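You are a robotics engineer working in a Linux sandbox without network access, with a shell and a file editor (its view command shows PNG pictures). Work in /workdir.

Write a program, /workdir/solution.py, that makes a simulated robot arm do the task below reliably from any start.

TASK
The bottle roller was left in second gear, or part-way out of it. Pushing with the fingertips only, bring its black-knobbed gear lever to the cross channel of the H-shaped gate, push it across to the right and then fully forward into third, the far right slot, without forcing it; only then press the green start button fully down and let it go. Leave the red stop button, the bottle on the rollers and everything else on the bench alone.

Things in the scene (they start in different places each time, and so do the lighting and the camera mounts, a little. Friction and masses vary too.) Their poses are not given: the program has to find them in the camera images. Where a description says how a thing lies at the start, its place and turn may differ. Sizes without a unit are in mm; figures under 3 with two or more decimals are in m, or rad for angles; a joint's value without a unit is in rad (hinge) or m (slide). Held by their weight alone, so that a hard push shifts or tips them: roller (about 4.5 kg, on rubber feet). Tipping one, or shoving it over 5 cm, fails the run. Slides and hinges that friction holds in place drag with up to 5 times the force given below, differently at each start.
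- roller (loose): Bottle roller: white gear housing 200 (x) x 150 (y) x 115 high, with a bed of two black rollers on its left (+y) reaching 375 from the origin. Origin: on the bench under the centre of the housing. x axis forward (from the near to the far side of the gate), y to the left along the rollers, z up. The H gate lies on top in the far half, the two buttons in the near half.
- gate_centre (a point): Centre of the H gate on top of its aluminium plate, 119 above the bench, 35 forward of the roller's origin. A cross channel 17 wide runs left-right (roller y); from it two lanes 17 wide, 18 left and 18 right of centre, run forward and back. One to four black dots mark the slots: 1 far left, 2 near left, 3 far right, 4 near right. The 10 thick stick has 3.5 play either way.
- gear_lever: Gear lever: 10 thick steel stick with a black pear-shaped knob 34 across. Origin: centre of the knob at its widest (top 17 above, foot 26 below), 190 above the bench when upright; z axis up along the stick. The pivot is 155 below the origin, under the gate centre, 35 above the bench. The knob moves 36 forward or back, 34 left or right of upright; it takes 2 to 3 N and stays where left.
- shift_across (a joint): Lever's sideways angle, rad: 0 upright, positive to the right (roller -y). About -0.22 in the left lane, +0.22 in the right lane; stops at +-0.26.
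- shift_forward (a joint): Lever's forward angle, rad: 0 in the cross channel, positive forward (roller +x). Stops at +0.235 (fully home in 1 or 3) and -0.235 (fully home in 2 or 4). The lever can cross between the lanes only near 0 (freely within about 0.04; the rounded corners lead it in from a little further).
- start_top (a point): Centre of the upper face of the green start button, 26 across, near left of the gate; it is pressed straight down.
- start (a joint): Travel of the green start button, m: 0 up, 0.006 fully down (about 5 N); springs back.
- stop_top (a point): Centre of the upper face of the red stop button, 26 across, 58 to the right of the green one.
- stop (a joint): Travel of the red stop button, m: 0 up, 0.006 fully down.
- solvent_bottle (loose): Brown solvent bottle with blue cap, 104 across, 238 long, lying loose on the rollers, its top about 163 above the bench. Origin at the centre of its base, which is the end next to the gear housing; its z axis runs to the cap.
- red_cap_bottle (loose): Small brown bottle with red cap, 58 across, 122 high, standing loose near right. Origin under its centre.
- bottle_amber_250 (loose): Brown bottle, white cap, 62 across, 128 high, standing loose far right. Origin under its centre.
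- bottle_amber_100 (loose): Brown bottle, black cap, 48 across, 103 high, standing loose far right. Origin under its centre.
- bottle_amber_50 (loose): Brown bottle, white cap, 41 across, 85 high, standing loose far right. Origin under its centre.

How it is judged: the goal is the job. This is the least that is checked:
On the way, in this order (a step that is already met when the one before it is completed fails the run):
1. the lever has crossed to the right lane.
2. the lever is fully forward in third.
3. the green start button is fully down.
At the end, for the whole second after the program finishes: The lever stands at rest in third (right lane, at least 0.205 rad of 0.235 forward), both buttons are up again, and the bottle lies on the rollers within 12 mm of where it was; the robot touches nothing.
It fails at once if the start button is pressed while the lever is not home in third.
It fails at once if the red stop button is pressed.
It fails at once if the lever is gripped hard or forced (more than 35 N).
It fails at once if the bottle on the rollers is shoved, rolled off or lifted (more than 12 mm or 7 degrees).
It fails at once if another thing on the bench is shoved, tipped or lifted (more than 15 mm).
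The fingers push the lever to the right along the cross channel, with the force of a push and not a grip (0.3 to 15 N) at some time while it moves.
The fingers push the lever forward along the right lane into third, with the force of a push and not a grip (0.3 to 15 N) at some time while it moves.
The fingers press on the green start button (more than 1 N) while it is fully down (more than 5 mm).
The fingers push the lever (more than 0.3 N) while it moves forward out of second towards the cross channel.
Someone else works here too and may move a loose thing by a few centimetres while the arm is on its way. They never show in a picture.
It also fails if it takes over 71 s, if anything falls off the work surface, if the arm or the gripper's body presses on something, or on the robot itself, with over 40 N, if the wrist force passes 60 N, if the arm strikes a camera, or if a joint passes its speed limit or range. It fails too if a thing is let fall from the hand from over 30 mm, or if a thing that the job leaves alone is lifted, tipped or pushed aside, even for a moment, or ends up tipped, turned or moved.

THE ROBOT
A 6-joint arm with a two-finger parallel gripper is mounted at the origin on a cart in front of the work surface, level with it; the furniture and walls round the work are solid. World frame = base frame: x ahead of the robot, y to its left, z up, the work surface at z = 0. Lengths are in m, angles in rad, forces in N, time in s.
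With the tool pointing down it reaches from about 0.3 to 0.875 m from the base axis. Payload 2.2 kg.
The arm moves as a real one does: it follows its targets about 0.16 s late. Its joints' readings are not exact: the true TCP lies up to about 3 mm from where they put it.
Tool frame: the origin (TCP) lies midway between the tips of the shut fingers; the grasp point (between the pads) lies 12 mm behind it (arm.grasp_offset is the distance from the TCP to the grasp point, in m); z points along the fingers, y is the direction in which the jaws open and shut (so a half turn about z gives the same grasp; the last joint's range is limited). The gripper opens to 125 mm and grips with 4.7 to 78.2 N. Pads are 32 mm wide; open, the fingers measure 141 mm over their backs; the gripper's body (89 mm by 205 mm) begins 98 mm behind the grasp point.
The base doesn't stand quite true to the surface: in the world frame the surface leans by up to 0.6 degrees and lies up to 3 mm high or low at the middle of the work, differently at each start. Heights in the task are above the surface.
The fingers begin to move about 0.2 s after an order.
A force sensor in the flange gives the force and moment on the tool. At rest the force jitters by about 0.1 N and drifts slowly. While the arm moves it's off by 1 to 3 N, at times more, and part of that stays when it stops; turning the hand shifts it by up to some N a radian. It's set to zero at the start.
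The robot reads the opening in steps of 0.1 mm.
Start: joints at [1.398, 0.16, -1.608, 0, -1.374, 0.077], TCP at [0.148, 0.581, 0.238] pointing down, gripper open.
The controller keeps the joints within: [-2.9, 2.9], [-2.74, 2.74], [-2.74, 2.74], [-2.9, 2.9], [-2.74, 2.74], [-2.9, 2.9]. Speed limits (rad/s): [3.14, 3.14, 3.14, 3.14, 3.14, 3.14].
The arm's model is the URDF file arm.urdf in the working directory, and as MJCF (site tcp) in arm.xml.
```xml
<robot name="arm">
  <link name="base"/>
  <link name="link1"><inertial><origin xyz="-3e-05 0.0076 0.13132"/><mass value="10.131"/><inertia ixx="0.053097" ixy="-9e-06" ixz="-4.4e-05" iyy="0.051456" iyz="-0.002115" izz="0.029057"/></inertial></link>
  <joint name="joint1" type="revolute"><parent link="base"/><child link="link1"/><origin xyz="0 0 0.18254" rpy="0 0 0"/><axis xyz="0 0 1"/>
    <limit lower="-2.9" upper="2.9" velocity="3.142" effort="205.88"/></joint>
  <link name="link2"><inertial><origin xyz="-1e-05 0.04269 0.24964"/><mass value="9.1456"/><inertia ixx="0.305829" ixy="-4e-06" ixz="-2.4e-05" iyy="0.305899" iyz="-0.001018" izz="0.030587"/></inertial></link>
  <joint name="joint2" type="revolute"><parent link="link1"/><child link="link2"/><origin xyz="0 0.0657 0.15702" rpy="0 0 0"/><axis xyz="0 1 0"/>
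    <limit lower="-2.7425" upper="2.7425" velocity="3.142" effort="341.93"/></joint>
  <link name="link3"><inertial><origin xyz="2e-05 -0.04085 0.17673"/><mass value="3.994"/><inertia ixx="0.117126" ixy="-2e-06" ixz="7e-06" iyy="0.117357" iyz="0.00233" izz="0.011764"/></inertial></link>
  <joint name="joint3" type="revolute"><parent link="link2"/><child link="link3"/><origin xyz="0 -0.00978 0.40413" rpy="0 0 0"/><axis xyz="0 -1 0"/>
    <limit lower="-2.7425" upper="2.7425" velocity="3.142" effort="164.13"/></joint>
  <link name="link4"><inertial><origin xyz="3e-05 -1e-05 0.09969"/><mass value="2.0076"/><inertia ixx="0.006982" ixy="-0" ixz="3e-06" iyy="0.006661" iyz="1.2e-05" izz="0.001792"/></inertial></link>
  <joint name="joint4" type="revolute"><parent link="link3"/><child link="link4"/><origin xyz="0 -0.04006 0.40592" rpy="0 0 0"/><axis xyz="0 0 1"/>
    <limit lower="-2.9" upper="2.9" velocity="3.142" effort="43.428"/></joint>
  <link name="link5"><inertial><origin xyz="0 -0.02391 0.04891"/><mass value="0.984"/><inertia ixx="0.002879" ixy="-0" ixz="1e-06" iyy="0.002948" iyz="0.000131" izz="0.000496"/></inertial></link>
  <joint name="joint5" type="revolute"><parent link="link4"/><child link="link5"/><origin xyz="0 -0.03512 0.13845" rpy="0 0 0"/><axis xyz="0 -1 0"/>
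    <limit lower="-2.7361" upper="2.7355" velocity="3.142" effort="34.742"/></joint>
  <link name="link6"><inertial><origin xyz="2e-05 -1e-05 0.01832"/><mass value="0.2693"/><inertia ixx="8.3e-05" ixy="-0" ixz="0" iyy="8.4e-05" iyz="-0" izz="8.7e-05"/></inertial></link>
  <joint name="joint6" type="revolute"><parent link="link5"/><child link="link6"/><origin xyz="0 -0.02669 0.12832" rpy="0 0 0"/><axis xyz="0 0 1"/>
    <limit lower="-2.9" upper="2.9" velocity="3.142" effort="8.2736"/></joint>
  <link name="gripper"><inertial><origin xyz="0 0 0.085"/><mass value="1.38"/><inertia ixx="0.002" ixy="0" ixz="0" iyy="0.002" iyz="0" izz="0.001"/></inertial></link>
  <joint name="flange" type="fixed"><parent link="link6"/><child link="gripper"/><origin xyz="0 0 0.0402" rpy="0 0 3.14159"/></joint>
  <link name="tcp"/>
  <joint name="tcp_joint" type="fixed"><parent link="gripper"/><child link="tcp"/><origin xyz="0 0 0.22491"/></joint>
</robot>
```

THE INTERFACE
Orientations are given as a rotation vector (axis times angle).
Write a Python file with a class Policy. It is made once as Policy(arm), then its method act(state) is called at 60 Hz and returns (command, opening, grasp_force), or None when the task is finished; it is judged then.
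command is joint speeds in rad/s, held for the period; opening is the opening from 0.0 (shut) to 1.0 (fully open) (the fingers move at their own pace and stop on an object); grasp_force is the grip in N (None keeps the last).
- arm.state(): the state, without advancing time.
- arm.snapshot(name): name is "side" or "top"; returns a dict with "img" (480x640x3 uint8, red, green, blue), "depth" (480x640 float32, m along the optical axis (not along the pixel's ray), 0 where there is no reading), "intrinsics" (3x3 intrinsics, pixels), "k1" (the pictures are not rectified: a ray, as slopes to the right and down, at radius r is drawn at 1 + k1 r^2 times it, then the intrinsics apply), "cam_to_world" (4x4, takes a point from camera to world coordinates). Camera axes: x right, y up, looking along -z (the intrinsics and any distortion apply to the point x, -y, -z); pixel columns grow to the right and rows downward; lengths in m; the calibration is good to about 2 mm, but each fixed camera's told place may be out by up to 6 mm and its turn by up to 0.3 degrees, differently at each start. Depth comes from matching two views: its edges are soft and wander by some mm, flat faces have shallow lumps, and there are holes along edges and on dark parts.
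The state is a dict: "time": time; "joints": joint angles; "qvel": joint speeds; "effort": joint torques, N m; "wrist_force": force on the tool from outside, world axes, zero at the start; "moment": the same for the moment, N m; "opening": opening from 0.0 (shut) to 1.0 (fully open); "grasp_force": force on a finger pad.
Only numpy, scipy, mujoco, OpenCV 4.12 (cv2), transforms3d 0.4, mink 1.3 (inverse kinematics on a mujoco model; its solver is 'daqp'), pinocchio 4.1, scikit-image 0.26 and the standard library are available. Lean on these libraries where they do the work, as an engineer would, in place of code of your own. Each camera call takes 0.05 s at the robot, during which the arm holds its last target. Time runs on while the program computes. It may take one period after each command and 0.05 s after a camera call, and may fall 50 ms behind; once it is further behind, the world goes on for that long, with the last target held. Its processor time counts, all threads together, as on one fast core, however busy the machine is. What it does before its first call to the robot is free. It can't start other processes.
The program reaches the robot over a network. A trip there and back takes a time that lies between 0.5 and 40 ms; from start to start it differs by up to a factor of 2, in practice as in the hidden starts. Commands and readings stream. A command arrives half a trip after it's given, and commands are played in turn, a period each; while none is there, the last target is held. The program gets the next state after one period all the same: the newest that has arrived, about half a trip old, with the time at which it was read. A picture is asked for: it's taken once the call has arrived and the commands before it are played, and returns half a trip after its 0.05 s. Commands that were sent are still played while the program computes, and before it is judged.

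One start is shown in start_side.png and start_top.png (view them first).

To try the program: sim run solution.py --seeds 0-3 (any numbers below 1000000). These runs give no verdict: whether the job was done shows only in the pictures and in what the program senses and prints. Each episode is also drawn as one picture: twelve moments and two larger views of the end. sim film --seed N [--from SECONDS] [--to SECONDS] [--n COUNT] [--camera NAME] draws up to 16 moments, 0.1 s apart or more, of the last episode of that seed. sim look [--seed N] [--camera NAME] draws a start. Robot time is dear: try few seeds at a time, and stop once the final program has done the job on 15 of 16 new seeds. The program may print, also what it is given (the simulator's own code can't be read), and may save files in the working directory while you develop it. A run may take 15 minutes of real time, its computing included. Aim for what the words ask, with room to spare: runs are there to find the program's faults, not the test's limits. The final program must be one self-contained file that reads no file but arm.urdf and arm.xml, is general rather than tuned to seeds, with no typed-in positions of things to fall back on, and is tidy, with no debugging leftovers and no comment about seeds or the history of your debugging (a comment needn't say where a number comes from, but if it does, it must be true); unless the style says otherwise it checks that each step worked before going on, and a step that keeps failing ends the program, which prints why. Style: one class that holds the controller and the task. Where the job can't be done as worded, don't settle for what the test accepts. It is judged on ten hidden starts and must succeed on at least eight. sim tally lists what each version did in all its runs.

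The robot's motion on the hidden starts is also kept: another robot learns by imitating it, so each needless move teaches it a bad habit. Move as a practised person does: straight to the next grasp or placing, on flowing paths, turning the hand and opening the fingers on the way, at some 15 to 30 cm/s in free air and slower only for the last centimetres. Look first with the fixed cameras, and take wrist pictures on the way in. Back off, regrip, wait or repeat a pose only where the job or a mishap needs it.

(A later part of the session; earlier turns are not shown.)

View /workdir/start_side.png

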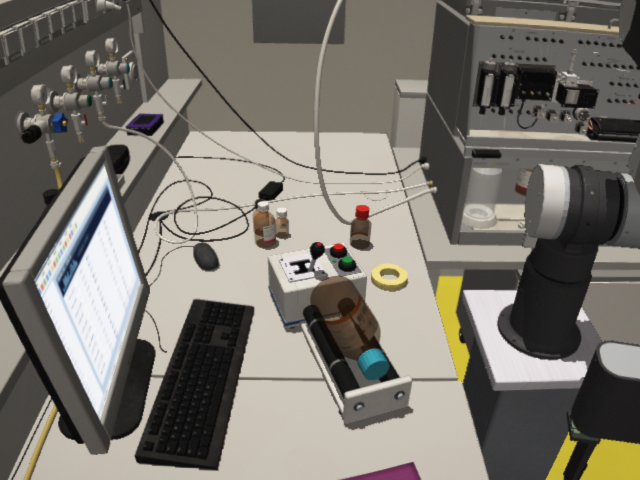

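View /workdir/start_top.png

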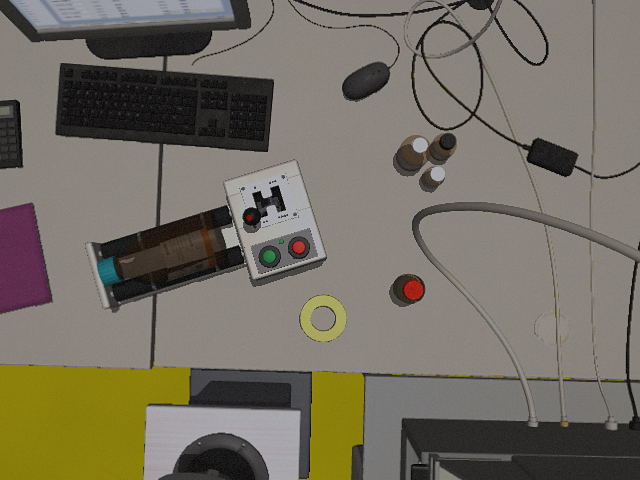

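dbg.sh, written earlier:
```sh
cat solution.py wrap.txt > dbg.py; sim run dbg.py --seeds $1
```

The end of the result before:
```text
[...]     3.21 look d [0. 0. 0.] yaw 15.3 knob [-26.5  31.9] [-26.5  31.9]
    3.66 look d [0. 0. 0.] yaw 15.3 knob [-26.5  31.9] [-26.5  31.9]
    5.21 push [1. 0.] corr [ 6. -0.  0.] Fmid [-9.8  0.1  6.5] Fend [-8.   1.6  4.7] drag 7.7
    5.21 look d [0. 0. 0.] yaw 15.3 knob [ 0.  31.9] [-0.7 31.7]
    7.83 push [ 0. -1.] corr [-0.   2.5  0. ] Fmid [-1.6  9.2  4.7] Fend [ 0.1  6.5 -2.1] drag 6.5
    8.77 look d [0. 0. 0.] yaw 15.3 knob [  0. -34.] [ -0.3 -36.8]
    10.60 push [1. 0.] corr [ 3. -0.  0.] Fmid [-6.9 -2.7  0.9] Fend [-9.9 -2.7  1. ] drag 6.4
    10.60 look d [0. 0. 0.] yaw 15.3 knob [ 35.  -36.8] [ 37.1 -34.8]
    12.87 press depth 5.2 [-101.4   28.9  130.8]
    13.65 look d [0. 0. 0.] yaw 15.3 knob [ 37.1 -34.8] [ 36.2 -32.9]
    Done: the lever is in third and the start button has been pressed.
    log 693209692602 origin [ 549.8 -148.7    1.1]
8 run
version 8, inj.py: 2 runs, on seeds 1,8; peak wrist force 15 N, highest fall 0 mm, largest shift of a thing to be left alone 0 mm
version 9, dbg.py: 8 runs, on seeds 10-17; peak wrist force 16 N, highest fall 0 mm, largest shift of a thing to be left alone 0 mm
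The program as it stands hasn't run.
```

```bash
cd /workdir; sed -n 1,330p solution.py; awk 'length>115{print FNR": "length}' solution.py; wc -l solution.py
```

```text
"""Shift the bottle roller from second gear into third, then press its start button.

The shut fingers point down and serve as one pusher. The fixed cameras find the gate and the
lever; the touch of the fingers on the knob takes out what is left of the cameras' error.

Gate frame: origin on the bench under the centre of the H gate, axes as the roller's.
The lever's state is the (x, y) of its knob in that frame.
"""
from collections import deque

import cv2
import mujoco
import numpy as np
from scipy import ndimage
from scipy.interpolate import BSpline
from scipy.optimize import least_squares
from scipy.spatial.transform import Rotation

# The roller, m
PLATE_HEIGHT = 0.119
PIVOT_HEIGHT = 0.035
LEVER_LENGTH = 0.155
KNOB_RADIUS = 0.017
LANE = 0.034                    # knob's distance from the middle in either lane
HOME = 0.035                    # knob's distance from the cross channel when home in a slot
START_BUTTON = np.array([-0.100, 0.029, 0.138])
BUTTON_SPACING = 0.058
BUTTON_TRAVEL = 0.006
FORWARD, RIGHT = np.array([1.0, 0.0]), np.array([0.0, -1.0])
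UP = np.array([0.0, 0.0, 1.0])

# The robot
DT = 1 / 60
LAG = 0.167                     # from a command to the reading that shows it, s
FINGER_HALF = np.array([0.009, 0.016])  # half size of the shut fingertips along the gate's x, y
TIP_BELOW_KNOB = 0.009          # the tips reach this far below the knob's widest part
STIFFNESS = 1200.0              # of arm, fingers and lever in a sideways push, N/m
RAMP = 0.004                    # travel over which the force of a touch builds up, m
GRIP = 30.0

# Motion: m, m/s, m/s^2
TRAVEL_SPEED, NEAR_SPEED = 0.29, 0.17
PUSH_SPEED, TOUCH_SPEED, PRESS_SPEED, SEAT_SPEED = 0.07, 0.04, 0.025, 0.012
YIELD = 0.0005                  # upward speed for each N of upward force in a push
ACCELERATION = 0.5
CLEAR_HEIGHT = 0.235            # fingertips pass over the knob and the bottle
GAP_BY_SIGHT, GAP_BY_TOUCH = 0.016, 0.009

# Forces, N
TOUCH_FORCE = 1.3
SEAT_FORCE = 3.0                # rise over the lever's drag that marks the end of its way
JAM_FORCE = 7.0                 # rise over the drag at which a stroke is given up
PUSH_LIMIT = 20.0
PRESS_FORCE = 8.0
BUMP_FORCE = 10.0

MAX_STROKES = 8
MAX_PRESSES = 2


class Policy:
    def __init__(self, arm):
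        self.arm = arm
        self.model = mujoco.MjModel.from_xml_path("arm.xml")
        self.data = mujoco.MjData(self.model)
        self.pattern = self.gate_pattern()
        self.forces = deque(maxlen=12)
        self.sent = deque(maxlen=40)        # (time, joint target, fingertip target)
        self.sag = np.zeros(6)              # joint readings less their targets
        self.speed = 0.0
        self.drag = 0.0                     # force that it takes to move the lever
        self.unloaded = None                # while the fingers touch: the force reading without it
        self.gap = np.full(2, GAP_BY_SIGHT)  # room kept round the knob along the gate's x, y
        self.task = self.run()

    def act(self, state):
        self.state = state
        self.tcp = self.kinematics(state["joints"])[0]
        self.forces.append(state["wrist_force"])
        try:
            return next(self.task, None)
        except RuntimeError as error:
            print("Stopped:", error)
            return None

    # ------------------------------------------------------------------ the task

    def run(self):
        self.joints = np.array(self.state["joints"])
        self.target, self.hand = self.kinematics(self.joints)
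        self.survey()
        try:
            yield from self.approach()
            yield from self.shift()
            yield from self.press_start()
            print("Done: the lever is in third and the start button has been pressed.")
        except RuntimeError as error:
            print("Stopped:", error)
            yield from self.withdraw()

    def approach(self):
        """Swing in behind the knob, looking again on the way in case the roller was moved.

        The fingers come down far enough back that a moved knob can't be under them.
        """
        behind = self.beside_knob(FORWARD)
        route = [np.r_[behind[:2] + [-0.07, 0.2], CLEAR_HEIGHT], behind + [-0.07, 0.05, 0.02],
                 behind + [-0.045, 0.015, 0.005]]
        yield from self.follow([self.to_world(point) for point in route], TRAVEL_SPEED, end_speed=0.11)
        self.look(lever=False)
        behind = self.beside_knob(FORWARD)
        route = [behind - np.r_[0.02 * FORWARD, 0.0], behind]
        try:
            yield from self.follow([self.to_world(point) for point in route], NEAR_SPEED, TOUCH_SPEED)
        except RuntimeError:
            pass                            # met the knob early: the next look finds out why
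        if self.look(lever=False):          # moved at the last moment: the fingers may be on the knob
            yield from self.recoil()
            self.look()

    def shift(self):
        """Stroke by stroke, each chosen from where the lever is seen to stand."""
        for _ in range(MAX_STROKES):
            stroke = self.next_stroke()
            if stroke is None:
                return
            direction, goal = stroke
            yield from self.go_round(direction)
            yield from self.push(direction, goal)
            if direction @ FORWARD < 0.5:   # only from behind do the fingers leave the knob in view
                yield from self.go_round(FORWARD, end_speed=0.0)
            self.look()
            stroke = self.next_stroke()
            if stroke is not None and self.unloaded is not None and stroke[0] @ direction > 0.5:
                yield from self.go_round(direction)     # seems short: back off for a clear view
                yield from self.hold(LAG)
                self.look()
        if self.next_stroke() is not None:
            raise RuntimeError(f"the lever won't go into third; its knob is at {np.rint(1000 * self.knob)} mm")

    def next_stroke(self):
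        """Direction and goal of the next push, or None with the lever home in third."""
        x, y = self.knob
        in_right_lane = y < -LANE + 0.006 or (y < -LANE / 2 and abs(x) > 0.012)
        if in_right_lane:
            return None if x > HOME - 0.003 else (FORWARD, np.array([HOME, y]))
        if x < -0.0045:
            return FORWARD, np.array([0.0, y])
        if x > 0.0065:
            return -FORWARD, np.array([0.0, y])
        return RIGHT, np.array([0.0, -LANE])

    def go_round(self, direction, end_speed=TOUCH_SPEED):
        """Circle the knob, clear of it, to the side from which it is pushed along direction."""
        reach = FINGER_HALF + KNOB_RADIUS + self.gap
        here = self.to_gate(self.target)[:2] - self.knob
        axis = np.argmax(np.abs(here) / (FINGER_HALF + KNOB_RADIUS))
        side = np.eye(2)[axis] * np.sign(here[axis])
        goal = self.beside_knob(direction)
        if side @ direction < -0.5:         # on the proper side already
            if self.unloaded is None and np.linalg.norm(self.to_gate(self.target) - goal) < 0.006:
                return
            offsets, end_speed = [], 0.0
        elif side @ direction > 0.5:        # opposite: pass the knob on its left, or behind it
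            flank = -RIGHT if axis == 0 else -FORWARD
            offsets = [side + 0.15 * flank, side + flank, flank - direction, 0.15 * flank - 1.1 * direction]
        else:
            offsets = [side - 0.15 * direction, 0.95 * (side - direction), 0.1 * side - 1.1 * direction]
        points = [np.r_[self.knob + offset * reach, goal[2]] for offset in offsets] + [goal]
        yield from self.follow([self.to_world(point) for point in points], NEAR_SPEED, end_speed)

    def push(self, direction, goal):
        """Push the knob to goal, measuring the stroke from where the knob is first felt.

        Into third, creep on until the lever is felt to seat. A jam ends the stroke early.
        """
        axis = np.argmax(np.abs(direction))
        along = self.axes[:, :2] @ direction
        first, start = self.knob, self.target
        distance = (goal - first) @ direction
        drift = self.axes[:, :2] @ (goal - first - distance * direction)
        seating = goal[0] == HOME
        expected = (first - self.to_gate(start)[:2]) @ direction - KNOB_RADIUS - FINGER_HALF[axis]
        doubt = self.gap[axis] - 0.003      # the touch comes within this of where it is expected
        places, forces = [], []
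        sure, travel, give, offset = False, 0.0, 0.0, np.zeros(3)
        while True:
            reached = (self.delayed()[1] - start) @ along
            if not sure:
                places.append(reached)
                forces.append(self.state["wrist_force"])
                contact, zero, step = self.fit_step(np.array(places), np.array(forces), -along, expected, doubt)
                felt = step > TOUCH_FORCE
                overdue = reached > expected + doubt + 2 * RAMP
                if not felt:
                    contact = expected if overdue else np.clip(reached - RAMP / 2, expected, expected + doubt)
            load = (zero - self.force(4)) @ along
            moved = reached - contact - self.drag / STIFFNESS
            nearly_home = seating and moved > max(distance - 0.008, 0.001)
            sure = sure or overdue or nearly_home or (step > 2 * TOUCH_FORCE and moved > 2 * RAMP)
            if (felt or sure) and not nearly_home:
                self.drag += 0.2 * (load - self.drag)

            left = contact + self.drag / STIFFNESS + distance - travel
            jammed = load > (min(step + JAM_FORCE, PUSH_LIMIT) if sure else PUSH_LIMIT)
            seated = nearly_home and load > self.drag + SEAT_FORCE
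            if jammed or seated or left < (-0.012 if seating else 0.0002):
                break

            limit = max(SEAT_SPEED, self.braking_speed(left)) if seating else self.braking_speed(left)
            limit = min(limit, PUSH_SPEED if sure else TOUCH_SPEED)
            self.speed = min(self.speed + ACCELERATION * DT, limit)
            travel += self.speed * DT
            if felt:                        # yield upward rather than rub on the knob
                give = np.clip(give + YIELD * (self.force(4) - zero)[2] * DT, -0.003, 0.004)
            progress = np.clip(distance - left, 0.0, distance)
            rise = self.contact_rise(first @ direction, progress) + give
            offset += 0.25 * (drift * min(progress / 0.015, 1.0) + rise * UP - offset)
            yield self.command(start + travel * along + offset, free=False)

        self.speed = 0.0
        self.unloaded = zero
        self.knob = first + direction * np.clip(moved, 0.0, distance) if jammed else goal
        if felt:
            self.origin += (contact - expected) * along
        self.gap[axis] = GAP_BY_TOUCH if felt else GAP_BY_SIGHT
        if jammed:
            yield from self.recoil()
        elif direction @ FORWARD > 0.5 and not seating:
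            yield from self.hold(LAG)       # the lever must be at rest for its picture

    @staticmethod
    def fit_step(places, forces, direction, expected, doubt):
        """Fit a step near the expected place to the force along direction.

        Returns where the step begins, the force before it, and its height.
        """
        onsets = np.arange(max(places[0], expected - doubt), min(places[-1] - RAMP / 2, expected + doubt), 0.0005)
        if len(onsets) == 0 or len(places) < 10:
            return expected, forces.mean(axis=0), 0.0
        ramps = np.clip((places - onsets[:, None]) / RAMP, 0.0, 1.0)
        centred = ramps - ramps.mean(axis=1, keepdims=True)
        spread = np.sum(centred**2, axis=1)
        heights = centred @ forces @ direction / spread
        best = np.argmax(heights * np.sqrt(spread))
        return onsets[best], np.average(forces, axis=0, weights=1 - ramps[best]), heights[best]

    def press_start(self):
        """Press the green button until it is felt to bottom out, and let it go."""
        for _ in range(MAX_PRESSES):
            here = self.to_gate(self.target)
            route = [START_BUTTON + 0.04 * UP, START_BUTTON + 0.012 * UP]
            if here[0] > START_BUTTON[0] + 0.02:
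                route.insert(0, here - np.r_[0.025 * FORWARD, 0.0])
            yield from self.follow([self.to_world(point) for point in route], NEAR_SPEED, PRESS_SPEED)
            depth = yield from self.press()
            yield from self.follow([self.to_world(START_BUTTON + 0.045 * UP)], NEAR_SPEED)
            yield from self.hold(LAG)
            self.look()
            if self.next_stroke() is not None:
                raise RuntimeError("the lever is no longer home in third")
            if depth > BUTTON_TRAVEL - 0.002:
                return
        raise RuntimeError("the start button won't go fully down")

    def press(self):
        """Move down until the force shows a hard stop; returns the travel since the first touch."""
        floor = self.to_world(START_BUTTON)[2] - BUTTON_TRAVEL - 0.015
        began, zero, top, load = self.state["time"], self.force(8), self.tcp[2], 0.0
        while load < PRESS_FORCE and self.target[2] > floor:
            if self.state["time"] < began + 1.5 * LAG:
                zero = self.force(8)
            load = (self.force(3) - zero)[2]
            if load < TOUCH_FORCE:
                top = self.tcp[2]
            self.speed = PRESS_SPEED if load < TOUCH_FORCE else SEAT_SPEED
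            yield self.command(self.target - self.speed * DT * UP, free=False)
        self.speed = 0.0
        self.unloaded = zero
        return top - self.tcp[2] if load >= PRESS_FORCE else 0.0

    def withdraw(self):
        """Lift the fingers clear of everything."""
        goal = self.target.copy()
        goal[2] = max(goal[2], self.origin[2] + CLEAR_HEIGHT) + 0.01
        yield from self.follow([goal], NEAR_SPEED, guarded=False)
        yield from self.hold(LAG)

    # ------------------------------------------------------------------ geometry

    def to_world(self, point):
        return self.origin + self.axes @ point

    def to_gate(self, point):
        return (point - self.origin) @ self.axes

    @staticmethod
    def yaw_axes(yaw):
        c, s = np.cos(yaw), np.sin(yaw)
        return np.array([[c, -s, 0.0], [s, c, 0.0], [0.0, 0.0, 1.0]])

    @staticmethod
    def on_lever(knob, above=0.0):
        """Point of the lever's axis, a distance above the knob's centre, in the gate frame."""
        height = np.sqrt(LEVER_LENGTH**2 - np.sum(knob**2, axis=-1, keepdims=True))
        return np.concatenate([knob, height], axis=-1) * (1 + above / LEVER_LENGTH) + PIVOT_HEIGHT * UP

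    def beside_knob(self, direction):
        """Where the fingertips start a push along direction, in the gate frame."""
        reach = FINGER_HALF + KNOB_RADIUS + self.gap
        return self.on_lever(self.knob) - np.r_[direction * reach, TIP_BELOW_KNOB]

    @staticmethod
    def contact_rise(position, progress):
        """How far the touched side of the knob rises as it is pushed on from position."""
        touched = position - KNOB_RADIUS
        return (touched**2 - (touched + progress) ** 2) / (2 * LEVER_LENGTH)

    # ------------------------------------------------------------------ arm control

    def kinematics(self, joints):
        self.data.qpos[:] = joints
        mujoco.mj_kinematics(self.model, self.data)
        mujoco.mj_comPos(self.model, self.data)
        site = self.data.site("tcp")
        return site.xpos.copy(), site.xmat.reshape(3, 3).copy()

    def force(self, samples):
        return np.mean(list(self.forces)[-samples:], axis=0)

596 solution.py
```

```bash
cd /workdir; python3 - <<'E'
s=open('solution.py').read()
def rep(a,b):
    global s
    assert s.count(a)==1,a
    s=s.replace(a,b)
rep('''        try:
            yield from self.follow([self.to_world(point) for point in route], NEAR_SPEED, TOUCH_SPEED)
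        except RuntimeError:
            pass                            # met the knob early: the next look finds out why
        if self.look(lever=False):          #''','''        met_knob = False
        try:
            yield from self.follow([self.to_world(point) for point in route], NEAR_SPEED, TOUCH_SPEED)
        except RuntimeError:
            met_knob = True
        if self.look(lever=met_knob):       #''')
rep("x > HOME - 0.003 ","x > HOME - 0.002 ")
rep("        if moved:\n","        if moved:\n            print(f\"The roller has moved by {1000 * np.linalg.norm(origin - self.seen[0]):.0f} mm; following it.\")\n")
rep('''print("Done: the lever is in third and the start button has been pressed.")''','''print(f"Done: the lever is in third, its knob at {np.rint(1000 * self.knob)} mm, and start was pressed.")''')
rep('''            if depth > BUTTON_TRAVEL - 0.002:
''','''            if depth > BUTTON_TRAVEL - 0.002:       # the first millimetre passes before it is felt
''')
open('solution.py','w').write(s)
E
sed -n 330,600p solution.py | head -110; sim run solution.py --seeds 100-107 | grep -v -e drawn -e printed
```

```text
        return np.mean(list(self.forces)[-samples:], axis=0)

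    def delayed(self):
        """The joint and fingertip targets that the present readings answer to."""
        sent = np.array(self.sent)
        past = np.array([np.interp(self.state["time"] - LAG, sent[:, 0], column) for column in sent.T[1:]])
        return past[:6], past[6:]

    def command(self, target, free=True):
        """One period's command towards target. In free air it also learns the joints' sag."""
        if free and self.sent:
            gain = 0.06 / (1 + (self.speed / 0.12) ** 2)
            self.sag += gain * (self.state["joints"] - self.delayed()[0] - self.sag)
        joints = self.joints + self.sag
        jacobian = np.zeros((6, 6))
        for _ in range(2):
            position, hand = self.kinematics(joints)
            mujoco.mj_jacSite(self.model, self.data, jacobian[:3], jacobian[3:], self.model.site("tcp").id)
            error = np.r_[target - position, Rotation.from_matrix(self.hand @ hand.T).as_rotvec()]
            joints += np.linalg.solve(jacobian, error)
        velocity = np.clip((joints - self.sag - self.joints) / DT, -2.0, 2.0)
        self.joints = self.joints + velocity * DT
        self.target = target
        self.sent.append(np.r_[self.state["time"], self.joints, target])
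        return velocity, 0.0, GRIP

    def hold(self, duration):
        for _ in range(round(duration / DT)):
            yield self.command(self.target, free=False)

    def recoil(self):
        """Take back the last commands quickly, before the lagging arm has carried them all out."""
        self.speed = 0.0
        for past in list(self.sent)[:-25:-3]:
            yield self.command(past[7:], free=False)
        yield from self.hold(LAG)

    @staticmethod
    def braking_speed(distance):
        return np.sqrt(ACCELERATION * max(distance, 0.0))

    def follow(self, points, top_speed, end_speed=0.0, guarded=True):
        """Move along the spline with these control points, squaring the hand to the gate."""
        points = np.array([self.target] + points)
        degree = min(2, len(points) - 1)
        knots = np.r_[np.zeros(degree), np.linspace(0, 1, len(points) - degree + 1), np.ones(degree)]
        path = BSpline(knots, points, degree)(np.linspace(0, 1, 200))
        steps = np.diff(path, axis=0)
        lengths = np.linalg.norm(steps, axis=1) + 1e-9
        arc = np.r_[0.0, np.cumsum(lengths)]
        bend = np.linalg.norm(np.diff(steps / lengths[:, None], axis=0), axis=1) / lengths[1:]
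        limits = np.r_[top_speed, np.minimum(top_speed, np.sqrt(ACCELERATION / (bend + 1e-9))), end_speed]
        squares = np.minimum.accumulate((limits**2 + 2 * ACCELERATION * arc)[::-1])[::-1]
        limits = np.sqrt(np.maximum(squares - 2 * ACCELERATION * arc, 0.0))

        # The jaws' direction lies along the gate's x, whichever way round is nearer.
        jaws = self.axes[:, 0] * np.sign(self.axes[:, 0] @ self.hand[:, 1])
        first_hand = self.hand
        turn = Rotation.from_matrix(np.c_[np.cross(jaws, -UP), jaws, -UP] @ first_hand.T).as_rotvec()

        # Coming off a contact, the force takes the first stretch of the path to die away.
        zero = self.force(8) if self.unloaded is None else self.unloaded
        release = 0.0 if self.unloaded is None else 0.035
        leaving = np.linalg.norm(self.force(4) - zero)
        self.unloaded = None
        done = 0.0
        while done < arc[-1]:
            load = np.linalg.norm(self.force(4) - zero)
            if guarded and load > BUMP_FORCE + (leaving if done < release else 0.0):
                yield from self.recoil()
                raise RuntimeError("the hand met something on its way")
            self.speed = max(min(self.speed + ACCELERATION * DT, np.interp(done, arc, limits)), 0.005)
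            done = min(done + self.speed * DT, arc[-1])
            share = done / arc[-1]
            self.hand = Rotation.from_rotvec(turn * share**2 * (3 - 2 * share)).as_matrix() @ first_hand
            target = np.array([np.interp(done, arc, column) for column in path.T])
            yield self.command(target, free=done >= release)

    # ------------------------------------------------------------------ vision

    def survey(self):
        """Find the gate and the lever with both cameras, and average their places."""
        top, side = self.arm.snapshot("top"), self.arm.snapshot("side")
        origin, yaw = self.find_buttons(top)
        top_origin, yaw = self.find_gate(top, np.r_[origin[:2], self.bench_height(top, origin)], yaw)
        self.knob = self.find_knob(top, top_origin, yaw, np.array([-HOME / 2, LANE]))
        self.seen = self.find_gate(side, np.r_[top_origin[:2], self.bench_height(side, origin)], yaw, self.knob)
        self.origin = (top_origin + self.seen[0]) / 2
        self.origin[2] /= 3                 # the bench lies nearer to z = 0 than a camera can tell
        self.axes = self.yaw_axes(yaw)

    def look(self, lever=True):
        """Update the gate's place and the lever's state from the side camera.

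        Returns whether the roller has moved; if so, the lever is measured even when not asked for.
        """
        view = self.arm.snapshot("side")
        origin, yaw = self.find_gate(view, *self.seen, self.knob)
        moved = np.linalg.norm(origin - self.seen[0]) > 0.003 or abs(yaw - self.seen[1]) > 0.06
        if moved:
            print(f"The roller has moved by {1000 * np.linalg.norm(origin - self.seen[0]):.0f} mm; following it.")
            self.origin += origin - self.seen[0]
            self.axes = self.yaw_axes(yaw)
            self.seen = origin, yaw
        if lever or moved:
            self.knob = self.find_knob(view, origin, self.seen[1], self.knob)
        return moved

    @staticmethod
    def project(view, points):
seed 100: ran (14.47 s)
  peaks (forces smoothed over 0.04 s; joint_speed as a share of its limit): {'wrist_N': 14.11, 'joint_speed': 0.29}
    Done: the lever is in third, its knob at [ 37. -30.] mm, and start was pressed.
seed 101: ran (14.87 s)
  peaks (forces smoothed over 0.04 s; joint_speed as a share of its limit): {'wrist_N': 15.47, 'joint_speed': 0.35}
    Done: the lever is in third, its knob at [ 36. -34.] mm, and start was pressed.
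seed 102: ran (14.35 s)
  peaks (forces smoothed over 0.04 s; joint_speed as a share of its limit): {'wrist_N': 14.24, 'joint_speed': 0.23}
    Done: the lever is in third, its knob at [ 36. -33.] mm, and start was pressed.
seed 103: ran (15.05 s)
  peaks (forces smoothed over 0.04 s; joint_speed as a share of its limit): {'wrist_N': 14.39, 'joint_speed': 0.27}
    Done: the lever is in third, its knob at [ 36. -35.] mm, and start was pressed.
seed 104: ran (14.36 s)
  peaks (forces smoothed over 0.04 s; joint_speed as a share of its limit): {'wrist_N': 14.98, 'joint_speed': 0.27}
    Done: the lever is in third, its knob at [ 37. -32.] mm, and start was pressed.
seed 105: ran (14.42 s)
  peaks (forces smoothed over 0.04 s; joint_speed as a share of its limit): {'wrist_N': 14.91, 'joint_speed': 0.27}
    Done: the lever is in third, its knob at [ 37. -32.] mm, and start was pressed.
seed 106: ran (14.5 s)
  peaks (forces smoothed over 0.04 s; joint_speed as a share of its limit): {'wrist_N': 15.07, 'joint_speed': 0.25}
    Done: the lever is in third, its knob at [ 36. -34.] mm, and start was pressed.
seed 107: ran (14.57 s)
  peaks (forces smoothed over 0.04 s; joint_speed as a share of its limit): {'wrist_N': 13.78, 'joint_speed': 0.24}
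    Done: the lever is in third, its knob at [ 37. -35.] mm, and start was pressed.
8 run
```

```bash
cd /workdir; sim run solution.py --seeds 108-115 | grep -v -e drawn -e printed; sim tally; python3 - <<'E'
import cv2,glob,numpy as np
T=[]
for s in range(100,116):
    im=cv2.imread(sorted(glob.glob('pics/film_*_%d.png'%s))[-1]);t=cv2.resize(im[675+110:675+320,20:360],None,fx=1.4,fy=1.4,interpolation=cv2.INTER_CUBIC)
    cv2.putText(t,str(s),(5,20),0,.7,(0,255,255),2);T.append(t)
cv2.imwrite('m.png',np.vstack([np.hstack(T[i:i+4]) for i in range(0,16,4)]))
E
```

View /workdir/m.png

```text
seed 108: ran (14.75 s)
  peaks (forces smoothed over 0.04 s; joint_speed as a share of its limit): {'wrist_N': 13.9, 'joint_speed': 0.3}
    Done: the lever is in third, its knob at [ 36. -33.] mm, and start was pressed.
seed 109: ran (14.87 s)
  peaks (forces smoothed over 0.04 s; joint_speed as a share of its limit): {'wrist_N': 13.6, 'joint_speed': 0.28}
    Done: the lever is in third, its knob at [ 36. -35.] mm, and start was pressed.
seed 110: ran (15.0 s)
  peaks (forces smoothed over 0.04 s; joint_speed as a share of its limit): {'wrist_N': 15.31, 'joint_speed': 0.38}
    Done: the lever is in third, its knob at [ 36. -33.] mm, and start was pressed.
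seed 111: ran (15.16 s)
  peaks (forces smoothed over 0.04 s; joint_speed as a share of its limit): {'wrist_N': 13.28, 'joint_speed': 0.31}
    Done: the lever is in third, its knob at [ 37. -34.] mm, and start was pressed.
seed 112: ran (14.72 s)
  peaks (forces smoothed over 0.04 s; joint_speed as a share of its limit): {'wrist_N': 14.67, 'joint_speed': 0.28}
    Done: the lever is in third, its knob at [ 36. -33.] mm, and start was pressed.
seed 113: ran (14.68 s)
  peaks (forces smoothed over 0.04 s; joint_speed as a share of its limit): {'wrist_N': 13.1, 'joint_speed': 0.29}
    Done: the lever is in third, its knob at [ 37. -31.] mm, and start was pressed.
seed 114: ran (14.93 s)
  peaks (forces smoothed over 0.04 s; joint_speed as a share of its limit): {'wrist_N': 13.84, 'joint_speed': 0.27}
    Done: the lever is in third, its knob at [ 36. -33.] mm, and start was pressed.
seed 115: ran (14.95 s)
  peaks (forces smoothed over 0.04 s; joint_speed as a share of its limit): {'wrist_N': 13.56, 'joint_speed': 0.35}
    Done: the lever is in third, its knob at [ 36. -33.] mm, and start was pressed.
8 run
version 1, grab.py: 12 runs, on seeds 0-11; peak wrist force 1 N, highest fall 0 mm, largest shift of a thing to be left alone 0 mm
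version 2, probe.py: 3 runs, on seeds 0-2; peak wrist force 16 N, highest fall 0 mm, largest shift of a thing to be left alone 0 mm
version 3, dbg.py: 3 runs, on seeds 0-2; peak wrist force 26 N, highest fall 0 mm, largest shift of a thing to be left alone 12 mm
version 4, dbg.py: 5 runs, on seeds 1-5; peak wrist force 15 N, highest fall 0 mm, largest shift of a thing to be left alone 0 mm
version 5, dbg.py: 6 runs, on seeds 4-9; peak wrist force 15 N, highest fall 0 mm, largest shift of a thing to be left alone 0 mm
version 6, inj.py: 4 runs, on seeds 2-4,8; peak wrist force 53 N, highest fall 0 mm, largest shift of a thing to be left alone 0 mm
version 7, inj.py: 3 runs, on seeds 1-2,8; peak wrist force 14 N, highest fall 0 mm, largest shift of a thing to be left alone 0 mm
version 8, inj.py: 2 runs, on seeds 1,8; peak wrist force 15 N, highest fall 0 mm, largest shift of a thing to be left alone 0 mm
version 9, dbg.py: 8 runs, on seeds 10-17; peak wrist force 16 N, highest fall 0 mm, largest shift of a thing to be left alone 0 mm
version 10, solution.py as it stands: 16 runs, on seeds 100-115; peak wrist force 16 N, highest fall 0 mm, largest shift of a thing to be left alone 0 mm
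```

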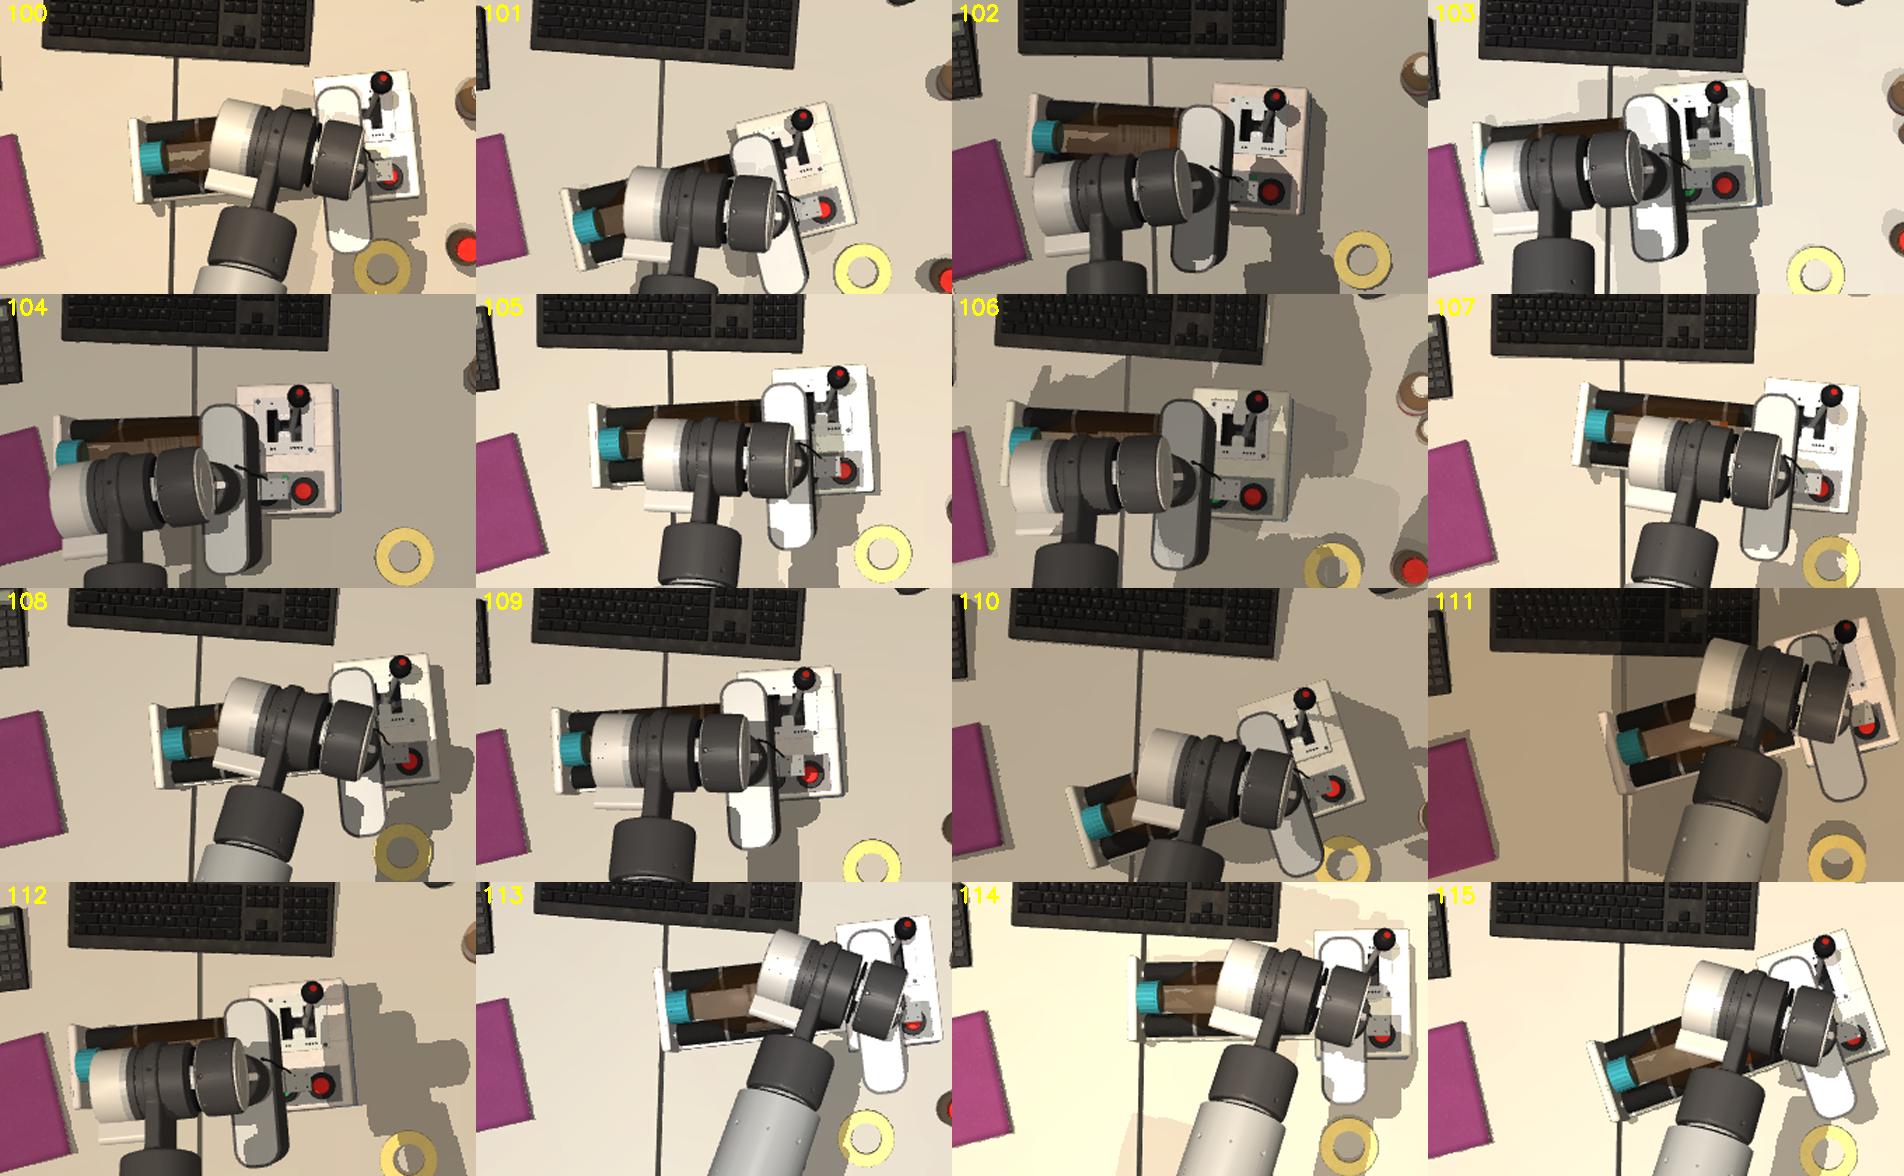

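```bash
cd /workdir; rm -rf data log __pycache__ grab.py probe.py mk.py v.py v2.py v3.py v4.py t1.py t2.py t3.py t4.py show.py dbg.py dbg.sh inj.py inj.txt wrap.txt m.png m2.png; ls; sim tally | tail -1
```

```text
arm.urdf
arm.xml
pics
solution.py
start_side.png
start_top.png
version 10, solution.py as it stands: 16 runs, on seeds 100-115; peak wrist force 16 N, highest fall 0 mm, largest shift of a thing to be left alone 0 mm
```

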